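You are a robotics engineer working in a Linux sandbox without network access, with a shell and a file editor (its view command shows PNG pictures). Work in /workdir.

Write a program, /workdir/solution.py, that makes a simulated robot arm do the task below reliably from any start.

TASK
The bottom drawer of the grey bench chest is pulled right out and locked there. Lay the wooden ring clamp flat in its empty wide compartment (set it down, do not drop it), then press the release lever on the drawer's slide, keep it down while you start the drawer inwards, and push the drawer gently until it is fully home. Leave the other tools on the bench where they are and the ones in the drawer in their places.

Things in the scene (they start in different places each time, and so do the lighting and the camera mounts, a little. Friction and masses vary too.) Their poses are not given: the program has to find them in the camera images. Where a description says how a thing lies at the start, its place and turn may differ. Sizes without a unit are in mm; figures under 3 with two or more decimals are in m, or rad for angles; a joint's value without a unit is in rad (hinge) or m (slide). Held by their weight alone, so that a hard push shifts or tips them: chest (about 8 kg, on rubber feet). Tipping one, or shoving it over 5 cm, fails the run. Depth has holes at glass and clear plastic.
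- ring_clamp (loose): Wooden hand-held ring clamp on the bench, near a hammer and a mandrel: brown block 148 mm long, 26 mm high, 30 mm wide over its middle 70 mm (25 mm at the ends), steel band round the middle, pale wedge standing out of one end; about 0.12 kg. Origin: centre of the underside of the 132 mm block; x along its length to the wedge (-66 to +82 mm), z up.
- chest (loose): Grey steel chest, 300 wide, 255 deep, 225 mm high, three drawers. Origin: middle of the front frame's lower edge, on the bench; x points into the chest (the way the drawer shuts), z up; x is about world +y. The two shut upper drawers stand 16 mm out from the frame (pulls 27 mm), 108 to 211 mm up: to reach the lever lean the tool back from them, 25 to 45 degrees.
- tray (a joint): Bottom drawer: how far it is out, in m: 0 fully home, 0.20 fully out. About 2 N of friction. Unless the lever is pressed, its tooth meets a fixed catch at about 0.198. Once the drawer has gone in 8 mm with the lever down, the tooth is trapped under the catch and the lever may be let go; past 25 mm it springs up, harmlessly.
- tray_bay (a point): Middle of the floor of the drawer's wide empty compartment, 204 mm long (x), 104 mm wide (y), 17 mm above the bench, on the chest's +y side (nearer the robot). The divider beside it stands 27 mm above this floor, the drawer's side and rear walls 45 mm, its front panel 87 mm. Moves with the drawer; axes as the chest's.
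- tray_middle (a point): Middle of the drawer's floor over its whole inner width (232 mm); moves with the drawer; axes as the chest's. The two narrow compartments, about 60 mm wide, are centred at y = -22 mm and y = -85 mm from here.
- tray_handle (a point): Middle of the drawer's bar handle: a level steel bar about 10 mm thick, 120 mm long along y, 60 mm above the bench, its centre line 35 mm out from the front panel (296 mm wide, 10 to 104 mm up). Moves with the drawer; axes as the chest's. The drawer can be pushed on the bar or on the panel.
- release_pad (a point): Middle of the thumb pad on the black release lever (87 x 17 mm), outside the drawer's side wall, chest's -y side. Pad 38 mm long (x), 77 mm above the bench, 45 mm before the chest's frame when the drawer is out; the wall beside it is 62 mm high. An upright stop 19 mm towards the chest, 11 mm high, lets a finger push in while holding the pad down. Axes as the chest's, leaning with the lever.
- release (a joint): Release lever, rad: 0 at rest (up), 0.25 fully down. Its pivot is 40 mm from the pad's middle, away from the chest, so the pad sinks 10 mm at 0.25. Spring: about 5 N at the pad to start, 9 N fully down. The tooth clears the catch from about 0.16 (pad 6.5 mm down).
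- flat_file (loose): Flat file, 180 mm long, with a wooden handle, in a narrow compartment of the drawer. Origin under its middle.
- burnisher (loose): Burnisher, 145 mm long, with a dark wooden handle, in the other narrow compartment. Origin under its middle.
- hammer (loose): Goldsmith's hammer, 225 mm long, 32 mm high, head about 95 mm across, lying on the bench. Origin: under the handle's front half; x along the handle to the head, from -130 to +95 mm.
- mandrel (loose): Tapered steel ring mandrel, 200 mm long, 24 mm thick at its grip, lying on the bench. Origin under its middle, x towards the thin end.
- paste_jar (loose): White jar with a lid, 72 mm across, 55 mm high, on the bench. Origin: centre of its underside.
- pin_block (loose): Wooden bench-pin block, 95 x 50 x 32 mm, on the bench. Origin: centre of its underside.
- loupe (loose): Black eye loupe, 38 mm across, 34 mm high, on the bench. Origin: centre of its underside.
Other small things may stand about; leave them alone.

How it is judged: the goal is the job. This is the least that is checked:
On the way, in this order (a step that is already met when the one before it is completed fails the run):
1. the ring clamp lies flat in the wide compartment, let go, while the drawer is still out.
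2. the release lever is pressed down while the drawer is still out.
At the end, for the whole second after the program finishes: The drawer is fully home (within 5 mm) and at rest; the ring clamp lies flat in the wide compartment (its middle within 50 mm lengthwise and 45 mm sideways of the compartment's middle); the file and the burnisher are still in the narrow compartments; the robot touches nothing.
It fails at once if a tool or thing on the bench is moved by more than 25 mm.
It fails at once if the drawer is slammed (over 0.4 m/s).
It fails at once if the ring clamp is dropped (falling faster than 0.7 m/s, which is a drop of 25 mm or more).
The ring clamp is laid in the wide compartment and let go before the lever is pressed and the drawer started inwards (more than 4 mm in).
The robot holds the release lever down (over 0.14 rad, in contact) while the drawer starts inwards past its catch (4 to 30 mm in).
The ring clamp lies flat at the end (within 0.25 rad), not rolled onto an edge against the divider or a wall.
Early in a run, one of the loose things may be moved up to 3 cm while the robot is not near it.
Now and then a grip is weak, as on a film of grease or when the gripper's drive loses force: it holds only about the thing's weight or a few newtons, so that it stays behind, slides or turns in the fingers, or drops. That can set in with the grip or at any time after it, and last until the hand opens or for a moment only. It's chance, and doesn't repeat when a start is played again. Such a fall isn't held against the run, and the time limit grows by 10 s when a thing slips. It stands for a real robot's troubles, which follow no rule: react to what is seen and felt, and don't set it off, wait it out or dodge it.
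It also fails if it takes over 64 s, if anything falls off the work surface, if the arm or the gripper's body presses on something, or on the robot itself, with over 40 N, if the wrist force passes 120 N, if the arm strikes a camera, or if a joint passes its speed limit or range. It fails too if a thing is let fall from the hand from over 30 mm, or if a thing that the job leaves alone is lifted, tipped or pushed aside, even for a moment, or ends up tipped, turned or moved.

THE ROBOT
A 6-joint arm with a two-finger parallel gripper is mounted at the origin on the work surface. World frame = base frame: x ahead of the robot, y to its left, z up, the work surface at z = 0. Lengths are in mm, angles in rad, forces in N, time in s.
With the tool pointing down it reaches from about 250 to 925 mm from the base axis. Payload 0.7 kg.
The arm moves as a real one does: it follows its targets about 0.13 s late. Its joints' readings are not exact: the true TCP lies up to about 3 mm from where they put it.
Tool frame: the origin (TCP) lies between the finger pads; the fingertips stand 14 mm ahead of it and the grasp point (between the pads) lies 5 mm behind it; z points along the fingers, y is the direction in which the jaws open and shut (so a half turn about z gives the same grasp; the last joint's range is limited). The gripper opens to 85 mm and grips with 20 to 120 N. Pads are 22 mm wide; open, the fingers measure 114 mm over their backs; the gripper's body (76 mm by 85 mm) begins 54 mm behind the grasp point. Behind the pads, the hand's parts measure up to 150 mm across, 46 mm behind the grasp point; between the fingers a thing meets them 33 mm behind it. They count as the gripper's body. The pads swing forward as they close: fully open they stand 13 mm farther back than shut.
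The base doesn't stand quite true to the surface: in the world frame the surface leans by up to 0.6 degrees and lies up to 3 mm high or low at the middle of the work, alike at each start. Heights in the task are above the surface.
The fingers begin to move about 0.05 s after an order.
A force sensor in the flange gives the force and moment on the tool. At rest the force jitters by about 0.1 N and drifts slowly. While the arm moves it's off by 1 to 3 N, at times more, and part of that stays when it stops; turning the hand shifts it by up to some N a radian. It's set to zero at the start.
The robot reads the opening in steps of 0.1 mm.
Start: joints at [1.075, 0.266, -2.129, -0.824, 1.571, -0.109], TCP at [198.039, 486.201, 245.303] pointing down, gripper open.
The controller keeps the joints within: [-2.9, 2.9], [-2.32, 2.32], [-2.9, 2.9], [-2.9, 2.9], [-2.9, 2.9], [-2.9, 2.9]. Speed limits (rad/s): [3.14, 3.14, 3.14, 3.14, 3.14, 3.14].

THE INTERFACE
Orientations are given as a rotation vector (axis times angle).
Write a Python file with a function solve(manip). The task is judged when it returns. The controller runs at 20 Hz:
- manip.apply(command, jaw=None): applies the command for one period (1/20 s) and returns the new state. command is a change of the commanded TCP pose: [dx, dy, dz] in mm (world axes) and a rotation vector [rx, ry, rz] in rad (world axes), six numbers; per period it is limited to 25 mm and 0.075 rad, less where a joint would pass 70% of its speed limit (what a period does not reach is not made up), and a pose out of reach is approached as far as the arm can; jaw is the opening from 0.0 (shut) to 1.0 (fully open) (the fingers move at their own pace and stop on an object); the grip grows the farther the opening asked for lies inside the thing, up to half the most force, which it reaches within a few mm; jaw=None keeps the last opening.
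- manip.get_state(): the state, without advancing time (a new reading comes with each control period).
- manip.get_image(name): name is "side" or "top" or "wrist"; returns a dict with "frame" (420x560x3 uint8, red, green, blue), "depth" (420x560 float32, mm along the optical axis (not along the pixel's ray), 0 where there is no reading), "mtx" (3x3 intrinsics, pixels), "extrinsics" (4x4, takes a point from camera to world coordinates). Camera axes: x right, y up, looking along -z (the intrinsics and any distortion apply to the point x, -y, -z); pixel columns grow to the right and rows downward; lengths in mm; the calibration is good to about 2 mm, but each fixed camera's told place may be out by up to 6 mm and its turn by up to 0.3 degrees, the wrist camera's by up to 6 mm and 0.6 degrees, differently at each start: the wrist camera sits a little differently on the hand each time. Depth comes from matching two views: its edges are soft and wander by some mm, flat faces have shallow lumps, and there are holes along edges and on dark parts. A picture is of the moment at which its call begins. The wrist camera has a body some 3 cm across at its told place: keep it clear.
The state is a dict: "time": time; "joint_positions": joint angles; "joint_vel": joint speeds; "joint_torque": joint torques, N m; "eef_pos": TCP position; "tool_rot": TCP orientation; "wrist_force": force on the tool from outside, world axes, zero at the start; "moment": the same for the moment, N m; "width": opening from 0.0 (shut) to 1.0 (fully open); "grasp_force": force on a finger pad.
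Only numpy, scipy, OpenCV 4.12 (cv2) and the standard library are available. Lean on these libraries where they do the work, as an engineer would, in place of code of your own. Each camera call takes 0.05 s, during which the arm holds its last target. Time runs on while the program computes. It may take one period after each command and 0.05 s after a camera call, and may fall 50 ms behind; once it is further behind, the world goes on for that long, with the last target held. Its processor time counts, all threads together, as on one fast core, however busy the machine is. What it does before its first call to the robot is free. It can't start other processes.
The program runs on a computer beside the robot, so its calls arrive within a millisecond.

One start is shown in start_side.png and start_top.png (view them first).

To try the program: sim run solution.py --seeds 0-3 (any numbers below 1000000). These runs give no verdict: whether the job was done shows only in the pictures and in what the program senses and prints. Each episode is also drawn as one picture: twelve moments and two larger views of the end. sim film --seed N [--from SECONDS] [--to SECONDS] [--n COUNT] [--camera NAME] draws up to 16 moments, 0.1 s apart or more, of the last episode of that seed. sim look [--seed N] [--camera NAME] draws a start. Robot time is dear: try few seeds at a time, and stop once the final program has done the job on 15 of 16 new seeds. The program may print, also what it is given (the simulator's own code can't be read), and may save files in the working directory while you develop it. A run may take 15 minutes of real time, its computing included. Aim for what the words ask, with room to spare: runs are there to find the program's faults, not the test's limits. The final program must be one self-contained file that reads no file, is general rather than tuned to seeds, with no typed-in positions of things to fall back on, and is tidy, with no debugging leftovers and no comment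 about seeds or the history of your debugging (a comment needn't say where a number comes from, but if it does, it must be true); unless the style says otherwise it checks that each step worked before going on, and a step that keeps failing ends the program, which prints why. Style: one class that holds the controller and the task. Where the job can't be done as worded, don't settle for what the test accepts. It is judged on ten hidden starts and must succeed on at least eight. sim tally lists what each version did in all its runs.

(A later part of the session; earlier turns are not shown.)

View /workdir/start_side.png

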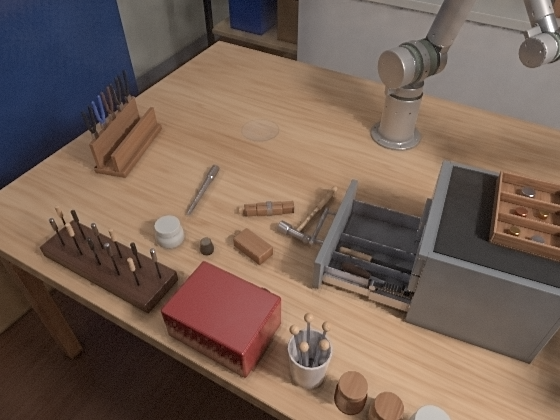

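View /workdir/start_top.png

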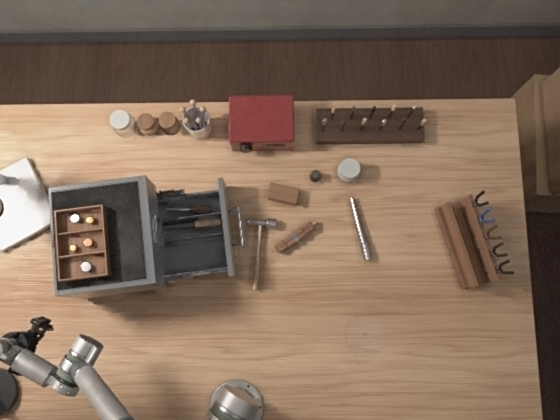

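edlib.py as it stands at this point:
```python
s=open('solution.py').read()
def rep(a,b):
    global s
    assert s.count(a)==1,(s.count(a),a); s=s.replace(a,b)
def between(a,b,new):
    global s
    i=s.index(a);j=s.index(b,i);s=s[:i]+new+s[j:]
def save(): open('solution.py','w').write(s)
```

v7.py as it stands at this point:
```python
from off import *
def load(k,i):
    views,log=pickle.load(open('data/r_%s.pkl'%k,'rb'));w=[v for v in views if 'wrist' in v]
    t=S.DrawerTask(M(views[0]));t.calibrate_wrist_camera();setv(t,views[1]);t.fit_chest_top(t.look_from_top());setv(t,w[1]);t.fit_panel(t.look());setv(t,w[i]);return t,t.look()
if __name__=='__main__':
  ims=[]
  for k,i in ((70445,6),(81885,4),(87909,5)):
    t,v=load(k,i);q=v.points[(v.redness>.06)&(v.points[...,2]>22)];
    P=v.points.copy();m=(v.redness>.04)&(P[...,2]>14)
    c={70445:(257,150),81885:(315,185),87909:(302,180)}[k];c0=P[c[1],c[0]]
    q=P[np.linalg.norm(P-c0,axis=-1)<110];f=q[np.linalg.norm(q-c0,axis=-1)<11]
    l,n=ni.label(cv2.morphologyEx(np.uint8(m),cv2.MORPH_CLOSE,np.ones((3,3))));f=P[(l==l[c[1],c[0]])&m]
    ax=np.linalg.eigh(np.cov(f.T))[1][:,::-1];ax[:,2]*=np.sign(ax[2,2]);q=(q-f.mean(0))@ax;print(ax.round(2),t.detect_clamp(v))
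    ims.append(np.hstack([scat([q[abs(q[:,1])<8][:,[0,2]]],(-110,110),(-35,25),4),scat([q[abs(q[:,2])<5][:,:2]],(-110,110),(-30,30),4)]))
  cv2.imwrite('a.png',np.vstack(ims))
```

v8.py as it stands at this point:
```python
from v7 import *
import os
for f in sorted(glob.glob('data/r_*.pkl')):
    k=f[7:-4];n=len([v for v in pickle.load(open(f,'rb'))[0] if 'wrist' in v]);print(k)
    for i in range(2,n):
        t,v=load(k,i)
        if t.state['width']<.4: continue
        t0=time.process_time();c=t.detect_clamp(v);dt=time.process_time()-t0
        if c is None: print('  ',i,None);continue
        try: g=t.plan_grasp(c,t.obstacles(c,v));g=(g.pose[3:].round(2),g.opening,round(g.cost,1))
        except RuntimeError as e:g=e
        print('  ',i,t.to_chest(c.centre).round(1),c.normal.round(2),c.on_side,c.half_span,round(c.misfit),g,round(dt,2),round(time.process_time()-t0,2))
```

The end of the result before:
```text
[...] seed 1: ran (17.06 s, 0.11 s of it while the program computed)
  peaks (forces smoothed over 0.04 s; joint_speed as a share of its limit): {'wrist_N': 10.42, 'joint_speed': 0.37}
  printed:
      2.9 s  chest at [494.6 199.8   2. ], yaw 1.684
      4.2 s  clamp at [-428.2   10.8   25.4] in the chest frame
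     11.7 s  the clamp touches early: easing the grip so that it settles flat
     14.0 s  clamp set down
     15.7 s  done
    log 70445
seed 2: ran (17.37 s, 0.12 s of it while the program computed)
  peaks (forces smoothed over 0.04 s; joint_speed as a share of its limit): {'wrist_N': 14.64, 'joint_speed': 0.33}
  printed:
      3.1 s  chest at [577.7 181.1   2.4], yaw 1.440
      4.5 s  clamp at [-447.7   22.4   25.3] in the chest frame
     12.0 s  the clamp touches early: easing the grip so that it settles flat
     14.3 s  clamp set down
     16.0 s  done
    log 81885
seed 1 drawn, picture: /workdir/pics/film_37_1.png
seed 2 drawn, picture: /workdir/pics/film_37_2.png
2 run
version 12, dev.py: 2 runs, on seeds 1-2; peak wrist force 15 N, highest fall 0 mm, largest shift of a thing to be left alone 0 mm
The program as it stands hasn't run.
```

```bash
cd /workdir; sim film --seed 1 --from 11 --to 14.5 --n 8 --camera wrist; cat solution.py
```

```text
picture: /workdir/pics/part_2_1.png
"""Lay the ring clamp in the chest's open drawer, release the drawer and push it home.

Lengths are in mm, angles in rad, forces in N. The chest frame has its origin at the middle of
the front frame's lower edge, x into the chest and z up. A hand pose is six numbers: the TCP in
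the world, then heading, lean and roll. The heading is that of the tool's x axis, which is the
side that carries the wrist camera.
"""
from itertools import product
from types import SimpleNamespace

import cv2
import numpy as np
from scipy import ndimage
from scipy.spatial.transform import Rotation

PERIOD = 0.05
UP = np.array([0.0, 0.0, 1.0])

# Hand, in the tool frame.
FULL_OPENING = 85.0
TIP_Z = 14.0                    # fingertips, jaws shut
PAD_HALF_WIDTH = 11.0
OPEN_PAD_REAR_Z = -36.5         # rear end of the pads, jaws fully open
GRIP_OPENING = 12.0             # well inside the clamp, for the full grip
HOLDING_OPENINGS = (21.0, 37.0)
FIRM_GRIP = 30.0

# Ring clamp.
CLAMP_LENGTH, CLAMP_WIDTH, CLAMP_HEIGHT = 132.0, 30.0, 26.0
CLAMP_REACH = 82.0              # from the block's middle to the wedge's end
GRASP_DEPTH = 8.0               # TCP below the clamp's top face

# Chest, in its own frame with the drawer right out.
CHEST_DEPTH, CHEST_WIDTH, CHEST_HEIGHT = 255.0, 300.0, 225.0
TRAVEL = 200.0
FRONTS_X, PULLS_X = -16.0, -27.0
PANEL_X, PANEL_THICKNESS, PANEL_WIDTH, PANEL_TOP = -216.0, 16.0, 296.0, 104.0
BAR_X, BAR_HALF_LENGTH, BAR_TOP = -256.0, 60.0, 65.0
BAY = np.array([-97.0, 64.0, 17.0])
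PAD = np.array([-45.0, -126.5, 77.0])
PAD_TO_STOP, PAD_TO_PIVOT = 19.0, 40.0

# Choices.
CARRY_HEIGHT = 155.0            # TCP, with the clamp clear of the drawer's panel
LOOK_HEIGHT = 210.0
MOST_TILT = 0.75                # of the hand, to pick up a clamp that leans on something
LEAN = np.pi / 4
PRESS_ARM = 34.0                # fingertip from the lever's pivot
PRESS_ANGLE = 0.19              # lever angle from which it counts as down
PRESS_FORCE, PRESS_FORCE_LIMIT = 16.0, 38.0
RELEASE_STROKE = 37.0
UNLOCKED = 6.0                  # drawer travel that shows the tooth to be past the catch
PUSH_HEIGHT = 90.0
HOME_FORCE = 9.0
BUMP_FORCE = 25.0


class DrawerTask:
    """The arm's controller and the task. A step that keeps failing raises RuntimeError."""

    def __init__(self, manip):
        self.manip = manip
        self.state = manip.get_state()
        self.target = self.measured_pose()
        self.opening = FULL_OPENING
        self.camera_shift = np.zeros(3)
        self.chest_origin = None
        self.chest_yaw = None

    def run(self):
        self.calibrate_wrist_camera()
        top = self.find_chest()
        guesses = self.clamp_guesses(top)
        self.survey_drawer()
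        self.stow_clamp(guesses)
        self.shut_drawer()
        self.say("done")

    def say(self, text):
        print(f"{self.state['time']:5.1f} s  {text}")

    # ------------------------------------------------------------------ frames

    @staticmethod
    def rotation(pose):
        heading, lean, roll = pose[3:]
        return Rotation.from_euler("ZYX", [heading, -lean, np.pi + roll])

    @staticmethod
    def wrap(angle, period=2 * np.pi):
        return (angle + period / 2) % period - period / 2

    def pose_from(self, position, rotation):
        heading, pitch, roll = rotation.as_euler("ZYX")
        return np.r_[position, heading, -pitch, self.wrap(roll - np.pi)]

    def measured_pose(self):
        return self.pose_from(self.state["eef_pos"], Rotation.from_rotvec(self.state["tool_rot"]))

    def chest_axes(self):
        return Rotation.from_euler("z", self.chest_yaw).as_matrix()

    def to_world(self, points):
        return np.asarray(points) @ self.chest_axes().T + self.chest_origin

    def to_chest(self, points):
        return (points - self.chest_origin) @ self.chest_axes()

    def upright(self, x, y, z):
        """Pose at a point of the chest frame: tool down, camera on the side away from the chest."""
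        return np.r_[self.to_world([x, y, z]), self.chest_yaw - np.pi, 0.0, 0.0]

    def leaning(self, x, y, z, edge=0):
        """Pose leaning back from the chest, camera on top, with the middle (edge 0), the upper
        edge (1) or the lower edge (-1) of the shut fingertips at a point of the chest frame."""
        pose = np.r_[self.to_world([x, y, z]), self.chest_yaw, LEAN, 0.0]
        pose[:3] -= self.rotation(pose).apply([edge * PAD_HALF_WIDTH, 0.0, TIP_Z])
        return pose

    # ------------------------------------------------------------------ motion

    def step(self, pose):
        """Command a pose for one period."""
        turn = (self.rotation(pose) * self.rotation(self.target).inv()).as_rotvec()
        command = np.r_[pose[:3] - self.target[:3], turn]
        self.state = self.manip.apply(command, self.opening / FULL_OPENING)
        self.target = np.array(pose)

    def shift(self, offset):
        self.step(self.target + np.r_[offset, 0.0, 0.0, 0.0])

    def wait(self, seconds):
        for _ in range(round(seconds / PERIOD)):
            self.step(self.target)

    def settle(self):
        """Wait until the arm has caught up with its target."""
        self.wait(0.15)
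        for _ in range(10):
            if np.abs(self.state["joint_vel"]).max() < 0.015:
                break
            self.step(self.target)

    def force(self):
        return np.array(self.state["wrist_force"])

    def width(self):
        return self.state["width"] * FULL_OPENING

    def holding(self):
        return HOLDING_OPENINGS[0] < self.width() < HOLDING_OPENINGS[1]

    def move(self, *poses, speed=380.0, until=None, settle=True):
        """Move through the poses with rounded corners. Returns False if until() cut it short."""
        path = [self.target]
        for pose in poses:
            change = pose - path[-1]
            seconds = max(np.linalg.norm(change[:3]) / speed, np.linalg.norm(change[3:]) / 1.35)
            path.extend(np.linspace(path[-1], pose, int(seconds / PERIOD) + 2)[1:])
        window = np.hanning(9)[1:-1]
        path = np.pad(np.array(path), ((3, 3), (0, 0)), mode="edge")
        path = ndimage.convolve1d(path, window / window.sum(), axis=0, mode="nearest")
        loads = [np.linalg.norm(self.force())]
        for pose in path[1:]:
            self.step(pose)
            loads.append(np.linalg.norm(self.force()))
            if loads[-1] - min(loads[-12:]) > BUMP_FORCE:
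                self.back_off()
                raise RuntimeError("the hand ran into something")
            if until is not None and until():
                self.settle()
                return False
        if settle:
            self.settle()
        return True

    def back_off(self):
        """Take back the part of the command that the arm has not yet followed."""
        self.shift(np.clip(self.state["eef_pos"] - self.target[:3], -14.0, 14.0))

    def feel(self, direction, distance, speed, limit, rest):
        """Go along a direction until the resistance, over the force at rest, passes the limit.
        Returns whether it did."""
        count = max(1, int(np.ceil(distance / (speed * PERIOD))))
        for stride in [distance / count] * count + [0.0] * 3:
            self.shift(direction * stride)
            if (rest - self.force()) @ direction > limit:
                self.back_off()
                return True
        return False

    def above(self, pose, height):
        """The pose, raised if need be to a height over the bench."""
        raised = np.array(pose)
        raised[2] = max(pose[2], self.chest_origin[2] + height)
        return raised

    def set_jaws(self, opening):
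        """Order an opening and wait until the fingers stop."""
        self.opening = opening
        self.wait(0.15)
        for _ in range(30):
            before = self.width()
            self.wait(0.1)
            if abs(self.width() - before) < 0.25:
                break

    # ------------------------------------------------------------------ cameras

    @staticmethod
    def back_project(image):
        """World point of each pixel, NaN where there is no depth."""
        depth = np.where(image["depth"] > 0, image["depth"], np.nan)
        mtx, extrinsics = image["mtx"], image["extrinsics"]
        rows, cols = np.indices(depth.shape)
        rays = np.dstack([(cols - mtx[0, 2]) / mtx[0, 0], (mtx[1, 2] - rows) / mtx[1, 1],
                          -np.ones(depth.shape)])
        return (rays * depth[..., None]) @ extrinsics[:3, :3].T + extrinsics[:3, 3]

    @staticmethod
    def commonest(values, blur=0.6):
        """The value round which the samples cluster most densely."""
        edges = np.arange(values.min() - 2, values.max() + 2, 0.1)
        counts = np.histogram(values, edges)[0].astype(float)
        return edges[np.argmax(ndimage.gaussian_filter1d(counts, blur / 0.1))] + 0.05

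    @staticmethod
    def within(points, low, high):
        return np.all((points > low) & (points < high), axis=-1)

    @staticmethod
    def redness(frame):
        """How much redder than green each pixel is: brown wood scores high, steel about zero."""
        colour = frame.astype(np.float32)
        return (colour[..., 0] - colour[..., 1]) / (colour.sum(axis=-1) + 15)

    def calibrate_wrist_camera(self):
        """Find the error in the wrist camera's told place from where it sees the open pads."""
        tool = Rotation.from_rotvec(self.state["tool_rot"]).as_matrix()
        for _ in range(3):
            points = (self.back_project(self.manip.get_image("wrist")) - self.state["eef_pos"]) @ tool
            points = points[self.within(points, [-25, -62, -48], [25, 62, -8])]
            pads = points[points[:, 2] > -27]
            sides = pads[pads[:, 1] < 0, 1], pads[pads[:, 1] > 0, 1]
            if min(map(len, sides)) < 200:
                continue
            left, right = map(self.commonest, sides)
            y = (left + right) / 2
            inward = np.abs(points[:, 1] - y) - (right - left) / 2
            edge = points[(inward > 1) & (inward < 4.5)]
            x = self.commonest(edge[edge[:, 2] > -27, 0])
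            rear = edge[self.within(edge, [x - 7, -62, -46], [x - 1.5, 62, -27])]
            if len(rear) < 30 or abs(right - left - FULL_OPENING) > 3:
                continue
            self.camera_shift = np.array([PAD_HALF_WIDTH - x, -y,
                                          OPEN_PAD_REAR_Z - self.commonest(rear[:, 2])])
            if np.abs(self.camera_shift).max() < 10:
                return
        raise RuntimeError("the wrist camera does not see the finger pads where they should be")

    def look(self):
        """Wrist picture as world points and redness, without the hand and the soft depth edges."""
        image = dict(self.manip.get_image("wrist"))
        tool = Rotation.from_rotvec(self.state["tool_rot"]).as_matrix()
        depth = cv2.medianBlur(np.ascontiguousarray(image["depth"], np.float32), 5)
        image["depth"] = depth
        points = self.back_project(image) + tool @ self.camera_shift
        in_tool = (points - self.state["eef_pos"]) @ tool
        hand = self.within(in_tool, [-40, -85, -130], [40, 85, TIP_Z + 4])
        hand = cv2.dilate(np.uint8(hand), np.ones((9, 9))) > 0
        jump = cv2.morphologyEx(depth, cv2.MORPH_GRADIENT, np.ones((3, 3)))
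        points[hand | (jump > 0.03 * depth)] = np.nan
        return SimpleNamespace(points=points, redness=self.redness(image["frame"]))

    def look_from_top(self):
        """Top picture with its world points and their heights over the bench."""
        image = self.manip.get_image("top")
        points = self.back_project(image)
        low = points[::4, ::4]
        low = low[(np.abs(low[..., 2]) < 60) & (np.hypot(low[..., 0], low[..., 1]) < 925)]
        terms = np.c_[low[:, :2], np.ones(len(low))]
        plane = np.array([0.0, 0.0, np.median(low[:, 2])])
        for band in (15, 8, 5):
            near = np.abs(terms @ plane - low[:, 2]) < band
            plane = np.linalg.lstsq(terms[near], low[near, 2], rcond=None)[0]
        heights = points[..., 2] - points[..., :2] @ plane[:2] - plane[2]
        return SimpleNamespace(image=image, points=points, heights=heights)

    # ------------------------------------------------------------------ finding the chest

    def find_chest(self):
        """Locate the chest roughly. Returns the top picture it was found in."""
        for _ in range(3):
            top = self.look_from_top()
            if self.fit_chest_top(top):
                return top
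        raise RuntimeError("the chest is not in the top picture")

    def survey_drawer(self):
        """Go over the chest to its drawer and locate that precisely."""
        survey = self.upright(-165, 0, 290)
        self.move(*[self.above(self.target + share * (survey - self.target), CHEST_HEIGHT + 115)
                    for share in (0.1, 0.8)], survey)
        for _ in range(3):
            if self.fit_panel(self.look()):
                self.say(f"chest at {self.chest_origin.round(1)}, yaw {self.chest_yaw:.3f}")
                return
            self.move(self.target + np.r_[self.chest_axes() @ [-15, 0, 25], 0, 0, 0])
        raise RuntimeError("the drawer's front panel is not where the top camera puts it")

    def fit_chest_top(self, top):
        """Set the chest frame from the outline of the chest's top."""
        high = (top.heights > CHEST_HEIGHT - 20) & (top.heights < CHEST_HEIGHT + 65)
        labels, _ = ndimage.label(cv2.morphologyEx(np.uint8(high), cv2.MORPH_OPEN, np.ones((5, 5))))
        for label in np.argsort(-np.bincount(labels.ravel())[1:])[:4] + 1:
            centre, size, angle = cv2.minAreaRect(np.float32(top.points[labels == label][:, :2]))
            if min(size) < CHEST_DEPTH - 25 or max(size) > CHEST_WIDTH + 50:
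                continue
            self.chest_yaw = np.pi / 2 + self.wrap(np.radians(angle), np.pi / 2)
            self.chest_origin = np.r_[centre, 0.0] - self.chest_axes()[:, 0] * (CHEST_DEPTH + PULLS_X) / 2
            return True
        return False

    def fit_panel(self, view, whole=True):
        """Correct the chest frame from the top edge of the open drawer's front panel: the whole
        of it, or else the part that ends on the wide compartment's side."""
        points = self.to_chest(view.points[::2, ::2])
        points = points[self.within(points, [PANEL_X - 55, -195, PANEL_TOP - 14],
                                    [PANEL_X + 70, 195, PANEL_TOP + 14])]
        if len(points) < 200:
            return False
        height = self.commonest(points[:, 2], 1.0)
        flat = points[np.abs(points[:, 2] - height) < 3, :2]
        for band in (35, 14, 10):
            dx, dy, x0, y0 = cv2.fitLine(np.float32(flat), cv2.DIST_HUBER, 0, 0.01, 0.01).ravel()
            turn = self.wrap(np.arctan2(dy, dx) - np.pi / 2, np.pi)
            axes = Rotation.from_euler("z", turn).as_matrix()[:2, :2]
            flat = flat[np.abs((flat - [x0, y0]) @ axes[:, 0]) < band]
< truncated lines 340-525 >
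...lamp.axis[1], clamp.axis[0]))[0]
        along = np.array([np.cos(heading), np.sin(heading), 0.0])
        over = np.cross(UP, along) * (1 if y > 0 else -1)
        top = clamp.centre + np.clip(x, 0, 25) * along + (CLAMP_HEIGHT / 2 - 1) * over
        start = np.r_[top + (TIP_Z + 8) * UP, heading, 0.0, 0.0]
        self.opening = 0.0
        self.move(self.above(start, CARRY_HEIGHT), self.above(start, 100), start, speed=250)
        rest = self.force()
        if self.feel(-UP, 14, 10, 2.5, rest):
            lowest = self.target[2] - 12
            angles = np.linspace(-0.15, 0.8, 34)                # of the contact, about the lower edge
            for sideways, up in np.diff(CLAMP_WIDTH * np.c_[np.sin(angles), np.cos(angles)], axis=0):
                give = np.clip(0.06 * ((self.force() - rest)[2] - 12), -0.5, 0.6)
                self.shift(sideways * over + max(up + give, lowest - self.target[2]) * UP)
            self.wait(0.15)
            self.move(self.target + np.r_[8 * over + 22 * UP, 0, 0, 0], speed=60, settle=False)

    def obstacles(self, clamp, view):
        """What the hand must miss near the clamp: all that is seen there, and the chest."""
        points = view.points[::3, ::3].reshape(-1, 3)
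        local = (points - clamp.centre) @ np.c_[clamp.axis, np.cross(clamp.normal, clamp.axis), clamp.normal]
        reach = np.array([CLAMP_REACH + 10, CLAMP_WIDTH / 2 + 6, CLAMP_HEIGHT])
        own = self.within(local, -reach, reach * [1, 1, 0.2])
        points = points[~own & (local[:, 2] > 7 - CLAMP_HEIGHT)]
        ys = np.arange(-PANEL_WIDTH / 2, PANEL_WIDTH / 2 + 1, 8)
        edges = [product([PANEL_X, PANEL_X + PANEL_THICKNESS], ys, [PANEL_TOP]),
                 product([BAR_X], ys[np.abs(ys) < BAR_HALF_LENGTH + 4], [BAR_TOP]),
                 product([PULLS_X], ys, np.linspace(PANEL_TOP + 10, CHEST_HEIGHT, 5))]
        points = np.vstack([points] + [self.to_world(list(edge)) for edge in edges])
        points = points[np.linalg.norm(points[:, :2] - clamp.centre[:2], axis=1) < 170]
        return points[np.unique(np.int_(points // 3) @ [1, 1000, 1000000], return_index=True)[1]]

    def clearance(self, pose, opening, obstacles):
        """Least distance from the obstacles to the space the hand sweeps on its way to a pose."""
        x, y, z = ((obstacles - pose[:3]) @ self.rotation(pose).as_matrix()).T
        parts = [(0, PAD_HALF_WIDTH, opening / 2 + 14, TIP_Z),      # middle x, half x, half y, front z
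                 (0, 18, opening / 2 + 24, -28), (0, 18, opening / 2 + 37, -38),
                 (0, 20, 72, -48), (0, 38, 43, -59), (70, 20, 25, -106)]
        gaps = [np.maximum.reduce([np.abs(x - middle) - half_x, np.abs(y) - half_y, z - front])
                for middle, half_x, half_y, front in parts]
        return np.min(gaps, initial=np.inf)

    def plan_grasp(self, clamp, obstacles):
        """The grasp nearest the plain one across the clamp's middle that leaves the hand room."""
        best = None
        headings = self.headings(clamp.centre, np.arctan2(clamp.axis[1], clamp.axis[0]))
        tilted = clamp.normal[2] < np.cos(0.06)
        normal = clamp.normal if tilted else UP
        options = product(enumerate(headings), (1.0, 0.5, 0.0) if tilted else (1.0,),
                          (0, 0.2, -0.2, 0.35, -0.35), (0, 14, -14), (52, 42), (0, 7))
        for (flip, heading), lean_share, roll, offset, opening, rise in options:
            cost = (2 * flip + 8 * (1 - lean_share) + 35 * abs(roll) + 0.15 * abs(offset)
                    + 0.2 * (52 - opening) + 0.4 * rise)
            if best is not None and cost >= best.cost:
                continue
            along = np.cross(np.cross(normal, clamp.axis), normal)
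            along *= np.sign(along[:2] @ [np.cos(heading), np.sin(heading)]) / np.linalg.norm(along)
            depth = GRASP_DEPTH - rise - 25 * abs(roll)
            pose = self.pose_from(clamp.centre + offset * along - depth * normal,
                                  Rotation.from_matrix(np.c_[along, np.cross(along, normal), -normal]))
            pose[3:] = heading + self.wrap(pose[3] - heading), lean_share * pose[4], pose[5] + roll
            if np.linalg.norm(pose[4:]) > MOST_TILT:
                continue
            room = self.clearance(pose, opening, obstacles)
            cost += 2 * max(0.0, 7 - room) + 5 * max(0.0, 3 - room)
            if room > -1 and (best is None or cost < best.cost):
                best = SimpleNamespace(pose=pose, opening=opening, cost=cost, clamp=clamp, depth=depth,
                                       ahead=(clamp.span_middle - pose[:3]) @ along)
        if best is None:
            raise RuntimeError("there is no room for the hand round the ring clamp")
        return best

    def pick(self, clamp, view):
        """Grip the clamp, after a second look from close by. Returns the grasp, or None."""
        obstacles = self.obstacles(clamp, view)
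        for _ in range(3):
            grasp = self.plan_grasp(clamp, obstacles)
            approach = self.rotation(grasp.pose).apply([0.0, 0.0, 1.0])
            hover = grasp.pose - np.r_[95 * approach, 0, 0, 0]
            self.opening = grasp.opening
            self.move(self.above(hover, min(self.target[2], LOOK_HEIGHT - 30)), hover)
            view = self.look()
            closer = self.detect_clamp(view)
            if closer is None:
                break
            moved = np.linalg.norm(closer.centre - clamp.centre)
            clamp = closer
            obstacles = np.vstack([obstacles, self.obstacles(clamp, view)])
            closer_grasp = self.plan_grasp(clamp, obstacles)
            if moved < 8 and np.abs(closer_grasp.pose - grasp.pose)[3:].max() < 0.15:
                grasp = closer_grasp
                break
        self.opening = grasp.opening
        rest = self.force()
        self.move(grasp.pose - np.r_[70 * approach, 0, 0, 0], grasp.pose - np.r_[30 * approach, 0, 0, 0],
                  speed=200, settle=False)
        if not self.move(grasp.pose, speed=80, until=lambda: (rest - self.force()) @ approach > 8):
            return None
        self.set_jaws(GRIP_OPENING)
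        return grasp if self.holding() else None

    def carry(self, grasp):
        """Lift the clamp, out from under the handle or the upper drawers, and bring it over the
        compartment. Returns False if it is lost, or was put back because the grip went weak."""
        clamp = grasp.clamp
        middle, axis = self.to_chest(clamp.span_middle), clamp.axis @ self.chest_axes()
        spine = middle + np.linspace(-clamp.half_span, clamp.half_span, 21)[:, None] * axis
        margin = 6 + CLAMP_WIDTH / 2 * abs(axis[1])
        if middle[0] > PANEL_X:
            rise, overlap = 55, spine[:, 0].max() + margin - PULLS_X
            route = []
        else:
            by_bar = spine[np.abs(spine[:, 1]) < BAR_HALF_LENGTH + CLAMP_WIDTH, 0]
            rise, overlap = 16, np.max(by_bar, initial=-np.inf) + margin - BAR_X
            route = [self.upright(BAR_X, BAY[1], CARRY_HEIGHT)]
        lifted = grasp.pose + np.r_[rise * UP, 0, 0, 0]
        clear = lifted - np.r_[np.clip(overlap, 0, 45) * self.chest_axes()[:, 0], 0, 0, 0]

        def in_trouble():
            weak = self.state["grasp_force"] < FIRM_GRIP
            return not self.holding() or (weak and np.linalg.norm(self.target[:2] - clear[:2]) < 50)

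        if self.move(lifted, clear, speed=90, until=in_trouble, settle=False):
            if self.move(self.above(clear, CARRY_HEIGHT), *route, self.upright(-128, BAY[1], CARRY_HEIGHT),
                         speed=280, until=in_trouble):
                return True
            self.lower(np.r_[clear[:2], self.target[2], clear[3:]], clear, speed=200)
        self.lower(np.r_[lifted[:2], self.target[2], lifted[3:]], grasp.pose, speed=50)
        return False

    def lower(self, *poses, speed):
        """Take the clamp through the poses. Returns False if it touches down or is lost first."""
        rest = self.force()
        return self.holding() and self.move(
            *poses, speed=speed, until=lambda: not self.holding() or (self.force() - rest)[2] > 6)

    def set_down(self, grasp):
        """Lower the clamp between the panel and the upper drawers until it is felt to rest on the
        floor, and let go."""
        self.fit_panel(self.look(), whole=False)
        x, y = (PANEL_X + PANEL_THICKNESS + FRONTS_X) / 2 + grasp.ahead, BAY[1]
        z = BAY[2] + (CLAMP_WIDTH - 1 if grasp.clamp.on_side else CLAMP_HEIGHT) - grasp.depth
        floor = self.to_world([x, y, z])[2]
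        rest = self.force()
        self.lower(self.upright(x, y, CARRY_HEIGHT - 8), self.upright(x, y, z + 24), speed=150)
        if not self.holding():
            return False
        if (self.force() - rest)[2] < 4:
            rest = self.force()
            if not self.feel(-UP, self.target[2] - floor - 4, 35, 4, rest):
                self.feel(-UP, 9, 10, 3, rest)
        if self.target[2] > floor + 4 and self.holding():
            self.say("the clamp touches early: easing the grip so that it settles flat")
            self.opening = self.width() - 1
            while self.state["grasp_force"] > 20 and self.opening < CLAMP_WIDTH + 2:
                self.opening += 0.25
                self.wait(0.1)
            self.feel(-UP, self.target[2] - floor, 22, 14, rest)
        self.set_jaws(48.0)
        return True

    # ------------------------------------------------------------------ shutting the drawer

    def shut_drawer(self):
        """Release the drawer and push it, until it is seen to be flush with the upper drawers."""
        self.opening = 0.0
        gone_in = 0.0
        for _ in range(5):
            if gone_in < UNLOCKED:
                self.release_drawer()
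            else:
                self.push_drawer(PANEL_X + gone_in)
            face, fronts = self.drawer_faces()
            gone_in = face - PANEL_X
            self.say(f"drawer {fronts - face:.1f} mm out")
            if fronts - face < 2.5:
                return
        raise RuntimeError("the drawer does not get past its catch" if gone_in < UNLOCKED
                           else "the drawer does not go fully home")

    def release_drawer(self):
        """Start the drawer inwards with its lever held down, then go round to its front."""
        self.move(self.above(self.target, 180), self.leaning(-170, PAD[1], 200), self.leaning(-98, PAD[1], 120))
        pad = self.find_pad()
        self.press_and_start(pad)
        self.move(self.leaning(-80, pad[1], 128), self.leaning(-160, -60, 145),
                  self.leaning(PANEL_X - 25, 0, 135), speed=300)

    def find_pad(self):
        """Middle of the lever's pad in the chest frame, from the pad's top and its stop."""
        for _ in range(3):
            points = self.to_chest(self.look().points)
            top = points[self.within(points, PAD - [14, 20, 9], PAD + [12, 20, 8])]
            if len(top) < 100:
                continue
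            z = self.commonest(top[:, 2])
            left, right = np.percentile(top[np.abs(top[:, 2] - z) < 2, 1], [2, 98])
            stop = points[self.within(points, [PAD[0] + 8, left, z + 3], [PAD[0] + 32, right, z + 8])]
            if len(stop) > 10 and 10 < right - left < 22:
                return np.array([np.median(stop[:, 0]) - PAD_TO_STOP, (left + right) / 2, z])
        raise RuntimeError("the release lever is not where it should be")

    def press_and_start(self, pad):
        """Press the lever right down, then take the drawer inwards by it under a steady force.

        The tooth can rub hard on the catch on its way down, so the lever's travel, not the force,
        tells when it is down. Sideways the hand yields to the force it feels.
        """
        x = pad[0] - PAD_TO_PIVOT + PRESS_ARM
        self.move(self.leaning(x, pad[1], pad[2] + 18, -1), self.leaning(x, pad[1], pad[2] + 3, -1), speed=150)
        rest, axes = self.force(), self.chest_axes()
        lowest = self.target[2] - 26

        def press(wanted, advance=0.0):
            felt = (self.force() - rest) @ axes
            sink = min(np.clip(0.05 * (wanted - felt[2]), -0.6, 0.6), self.target[2] - lowest)
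            self.shift(axes @ [advance, np.clip(0.02 * felt[1], -0.3, 0.3), -sink])
            return felt

        touched_at, sunk = None, 0.0
        for _ in range(70):
            felt = press(PRESS_FORCE_LIMIT)
            if touched_at is None and felt[2] > 3.5:
                touched_at = self.state["eef_pos"][2]
            if touched_at is not None:
                sunk = touched_at - self.state["eef_pos"][2]
            if sunk > PRESS_ANGLE * PRESS_ARM:
                break
        self.say(f"lever pressed {sunk:.1f} mm down")
        if sunk > PRESS_ANGLE * PRESS_ARM / 3:
            for _ in range(8):
                press(PRESS_FORCE)
            stroke = min(RELEASE_STROKE, FRONTS_X + 3 - x)      # the fingers pass under the upper drawers
            for advance in [1.0] * round(stroke) + [0.0] * 4:
                if press(PRESS_FORCE, advance)[0] < -12:
                    self.back_off()
                    break
        self.move(self.target + np.r_[axes @ [-8, 0, 17], 0, 0, 0], speed=60, settle=False)

    def drawer_faces(self):
        """Chest-frame x of the outer faces of the drawer's panel and of the upper drawers."""
        for _ in range(3):
            points = self.to_chest(self.look().points[::2, ::2])
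            panel = self.within(points, [PANEL_X - 10, -130, BAR_TOP + 8], [FRONTS_X + 15, 130, PANEL_TOP - 5])
            upper = self.within(points, [FRONTS_X - 8, -140, PANEL_TOP + 8], [FRONTS_X + 15, 140, 200])
            if panel.sum() > 60:
                fronts = self.commonest(points[upper, 0], 1.0) if upper.sum() > 200 else FRONTS_X
                return self.commonest(points[panel, 0], 1.0), fronts
        raise RuntimeError("the drawer's front panel is out of sight")

    def push_drawer(self, face):
        """Push on the panel, above the handle, until the drawer stops; then stand back."""
        inwards = self.chest_axes()[:, 0]
        nearly_home = FRONTS_X - 9
        self.move(self.leaning(face - 14, 0, PUSH_HEIGHT + 25, 1), self.leaning(face - 8, 0, PUSH_HEIGHT, 1),
                  speed=150)
        rest = self.force()

        def blocked():
            return (rest - self.force()) @ inwards > 12

        if self.move(self.leaning(min(face + 8, nearly_home), 0, PUSH_HEIGHT, 1), speed=25,
                     until=blocked, settle=False):
            self.move(self.leaning(nearly_home, 0, PUSH_HEIGHT, 1), speed=75, until=blocked)
        if not blocked():
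            self.feel(inwards, 20, 10, HOME_FORCE, rest)
        self.move(self.target + np.r_[self.chest_axes() @ [-65, 0, 45], 0, 0, 0], speed=200)


def solve(manip):
    task = DrawerTask(manip)
    try:
        task.run()
    except RuntimeError as reason:
        task.say(f"stopped: {reason}")
```

```bash
cd /workdir; python3 - <<'E'
from edlib import *
rep("TRAVEL = 200.0\n","")
rep("np.linalg.norm(change[3:]) / 1.35)","np.linalg.norm(change[3:]) / TURN_SPEED)")
rep("CARRY_HEIGHT = 155.0 ","TURN_SPEED = 1.2                # rad/s: keeps the joints under the controller's speed cap\nCARRY_HEIGHT = 155.0 ")
rep('''        if settle:
            self.settle()
        return True
''','''        if settle:
            self.settle()
            self.catch_up()
        return True

    def catch_up(self):
        """Make up whatever part of a move the controller has cut off."""
        goal = self.target
        for _ in range(3):
            miss = self.measured_pose() - goal
            miss[3] = self.wrap(miss[3])
            if np.linalg.norm(miss[:3]) < 8 and np.linalg.norm(miss[3:]) < 0.04:
                return
            self.target = goal + miss
            self.move(goal, speed=100, settle=False)
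            self.settle()
        raise RuntimeError("the arm cannot reach its pose")
''')
rep('''            flat = flat[np.abs((flat - [x0, y0]) @ axes[:, 0]) < band]
''','''            flat = flat[np.abs((flat - [x0, y0]) @ axes[:, 0]) < band]
            if len(flat) < 100:
                return False
''')
rep('''        if sunk > PRESS_ANGLE * PRESS_ARM / 3:
''','''        if sunk > PRESS_ANGLE * PRESS_ARM / 3:                  # a tooth under the catch has less travel left
''')
rep("# Choices.","# Motion and contact.")
save()
E
cat > v9.py <<'E'
from v7 import *
for f in sorted(glob.glob('data/r_*.pkl')):
    k=f[7:-4];w=[v for v in pickle.load(open(f,'rb'))[0] if 'wrist' in v]
    if w[-1]['state']['width']>.05: continue
    t,v=load(k,len(w)-3);p=t.to_chest(v.points);P=S.PAD
    pad=t.find_pad();top=t.within(p,P-[14,20,9],P+[12,20,8]);st=t.within(p,[P[0]+8,pad[1]-7,pad[2]+3],[P[0]+32,pad[1]+7,pad[2]+8])
    print(k,pad.round(1),top.sum(),st.sum(),np.ptp(np.percentile(p[top][:,1],[2,98])).round(1),w[-3]['wrist']['frame'][top].mean().round())
E
python3 v9.py; python3 -m pyflakes solution.py 2>&1 | head -3; awk 'length>115' solution.py; sim run solution.py --seeds 100-107 | grep -v drawn
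```

```text
1595 [ -42.6 -125.    77.8] 1093 115 13.4 108.0
2264 [ -44.2 -129.9   77. ] 1132 109 14.5 84.0
4745 [ -42.7 -128.    77.5] 1123 114 14.1 89.0
81393 [ -44.  -130.    76.6] 1099 113 14.8 96.0
87002 [ -45.6 -126.9   76.6] 1132 78 14.5 100.0
87909 [ -44.2 -124.2   77.1] 1149 88 14.3 84.0
92446 [ -44.1 -127.1   77.6] 1137 110 15.4 76.0
94916 [ -43.8 -124.9   77. ] 1111 88 14.0 78.0
96076 [ -44.  -123.2   76.6] 1133 108 13.9 82.0
97339 [ -43.8 -124.4   76.6] 1109 71 14.6 75.0
seed 100: ran (35.59 s, 0.09 s of it while the program computed)
  peaks (forces smoothed over 0.04 s; joint_speed as a share of its limit): {'wrist_N': 27.07, 'joint_speed': 0.52}
  printed:
      3.2 s  chest at [558.9 240.4   2.1], yaw 1.423
      5.2 s  clamp at [-598.6  -26.4   24.9] in the chest frame
     14.7 s  clamp set down
     22.8 s  lever pressed 6.9 mm down
     27.4 s  drawer 168.6 mm out
     34.2 s  drawer -0.3 mm out
     34.2 s  done
seed 101: ran (34.88 s, 0.13 s of it while the program computed)
  peaks (forces smoothed over 0.04 s; joint_speed as a share of its limit): {'wrist_N': 28.38, 'joint_speed': 0.54}
  printed:
      3.3 s  chest at [574.3 188.5   1.7], yaw 1.447
      5.1 s  clamp at [-328.3  110.6   26.1] in the chest frame
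     14.1 s  clamp set down
     22.2 s  lever pressed 6.7 mm down
     26.9 s  drawer 169.6 mm out
     33.5 s  drawer 0.1 mm out
     33.5 s  done
seed 102: ran (35.33 s, 0.08 s of it while the program computed)
  peaks (forces smoothed over 0.04 s; joint_speed as a share of its limit): {'wrist_N': 27.17, 'joint_speed': 0.56}
  printed:
      3.2 s  chest at [472.3 253.2   2.6], yaw 1.504
      5.1 s  clamp at [-408.   -18.1   25.6] in the chest frame
     14.3 s  clamp set down
     22.4 s  lever pressed 6.5 mm down
     27.1 s  drawer 168.1 mm out
     34.0 s  drawer -0.1 mm out
     34.0 s  done
seed 103: ran (34.67 s, 0.07 s of it while the program computed)
  peaks (forces smoothed over 0.04 s; joint_speed as a share of its limit): {'wrist_N': 26.76, 'joint_speed': 0.56}
  printed:
      3.0 s  chest at [502.9 146.8   1.7], yaw 1.655
      4.8 s  clamp at [-374.   -95.6   25.6] in the chest frame
     13.8 s  clamp set down
     21.8 s  lever pressed 6.9 mm down
     26.5 s  drawer 169.2 mm out
     33.3 s  drawer 0.1 mm out
     33.3 s  done
seed 104: ran (34.48 s, 0.07 s of it while the program computed)
  peaks (forces smoothed over 0.04 s; joint_speed as a share of its limit): {'wrist_N': 24.79, 'joint_speed': 0.56}
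  printed:
      3.2 s  chest at [531.2 135.2   2. ], yaw 1.450
      4.6 s  clamp at [-466.8   43.3   25.3] in the chest frame
     13.6 s  clamp set down
     21.6 s  lever pressed 6.5 mm down
     26.2 s  drawer 168.6 mm out
     33.1 s  drawer -0.3 mm out
     33.1 s  done
seed 105: ran (34.96 s, 0.06 s of it while the program computed)
  peaks (forces smoothed over 0.04 s; joint_speed as a share of its limit): {'wrist_N': 28.84, 'joint_speed': 0.56}
  printed:
      3.2 s  chest at [524.7 227.4   3.7], yaw 1.569
      4.9 s  clamp at [-558.8   44.7   25.1] in the chest frame
     14.2 s  clamp set down
     22.3 s  lever pressed 6.6 mm down
     26.9 s  drawer 168.9 mm out
     33.6 s  drawer -0.4 mm out
     33.6 s  done
seed 106: ran (17.09 s, 0.14 s of it while the program computed)
  peaks (forces smoothed over 0.04 s; joint_speed as a share of its limit): {'wrist_N': 8.14, 'joint_speed': 0.37}
  printed:
      3.2 s  chest at [515.6 180.6   1.9], yaw 1.542
      4.7 s  clamp at [-390.7  -80.9   25.2] in the chest frame
     14.0 s  clamp set down
     15.7 s  clamp at [-123.2 -105.9   18.1] in the chest frame
     15.7 s  stopped: there is no room for the hand round the ring clamp
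seed 107: ran (46.95 s, 0.1 s of it while the program computed)
  peaks (forces smoothed over 0.04 s; joint_speed as a share of its limit): {'wrist_N': 26.06, 'joint_speed': 0.56}
  printed:
      3.1 s  chest at [571.5 214.7   3.3], yaw 1.626
      4.7 s  clamp at [-547.7  127.4   25.1] in the chest frame
      8.6 s  the grip has failed
     10.6 s  clamp at [-549.5  125.6   25. ] in the chest frame
     14.7 s  the grip has failed
     16.6 s  clamp at [-551.1  124.8   25. ] in the chest frame
     25.9 s  clamp set down
     34.1 s  lever pressed 6.8 mm down
     38.8 s  drawer 169.4 mm out
     45.6 s  drawer -0.6 mm out
     45.6 s  done
8 run
```

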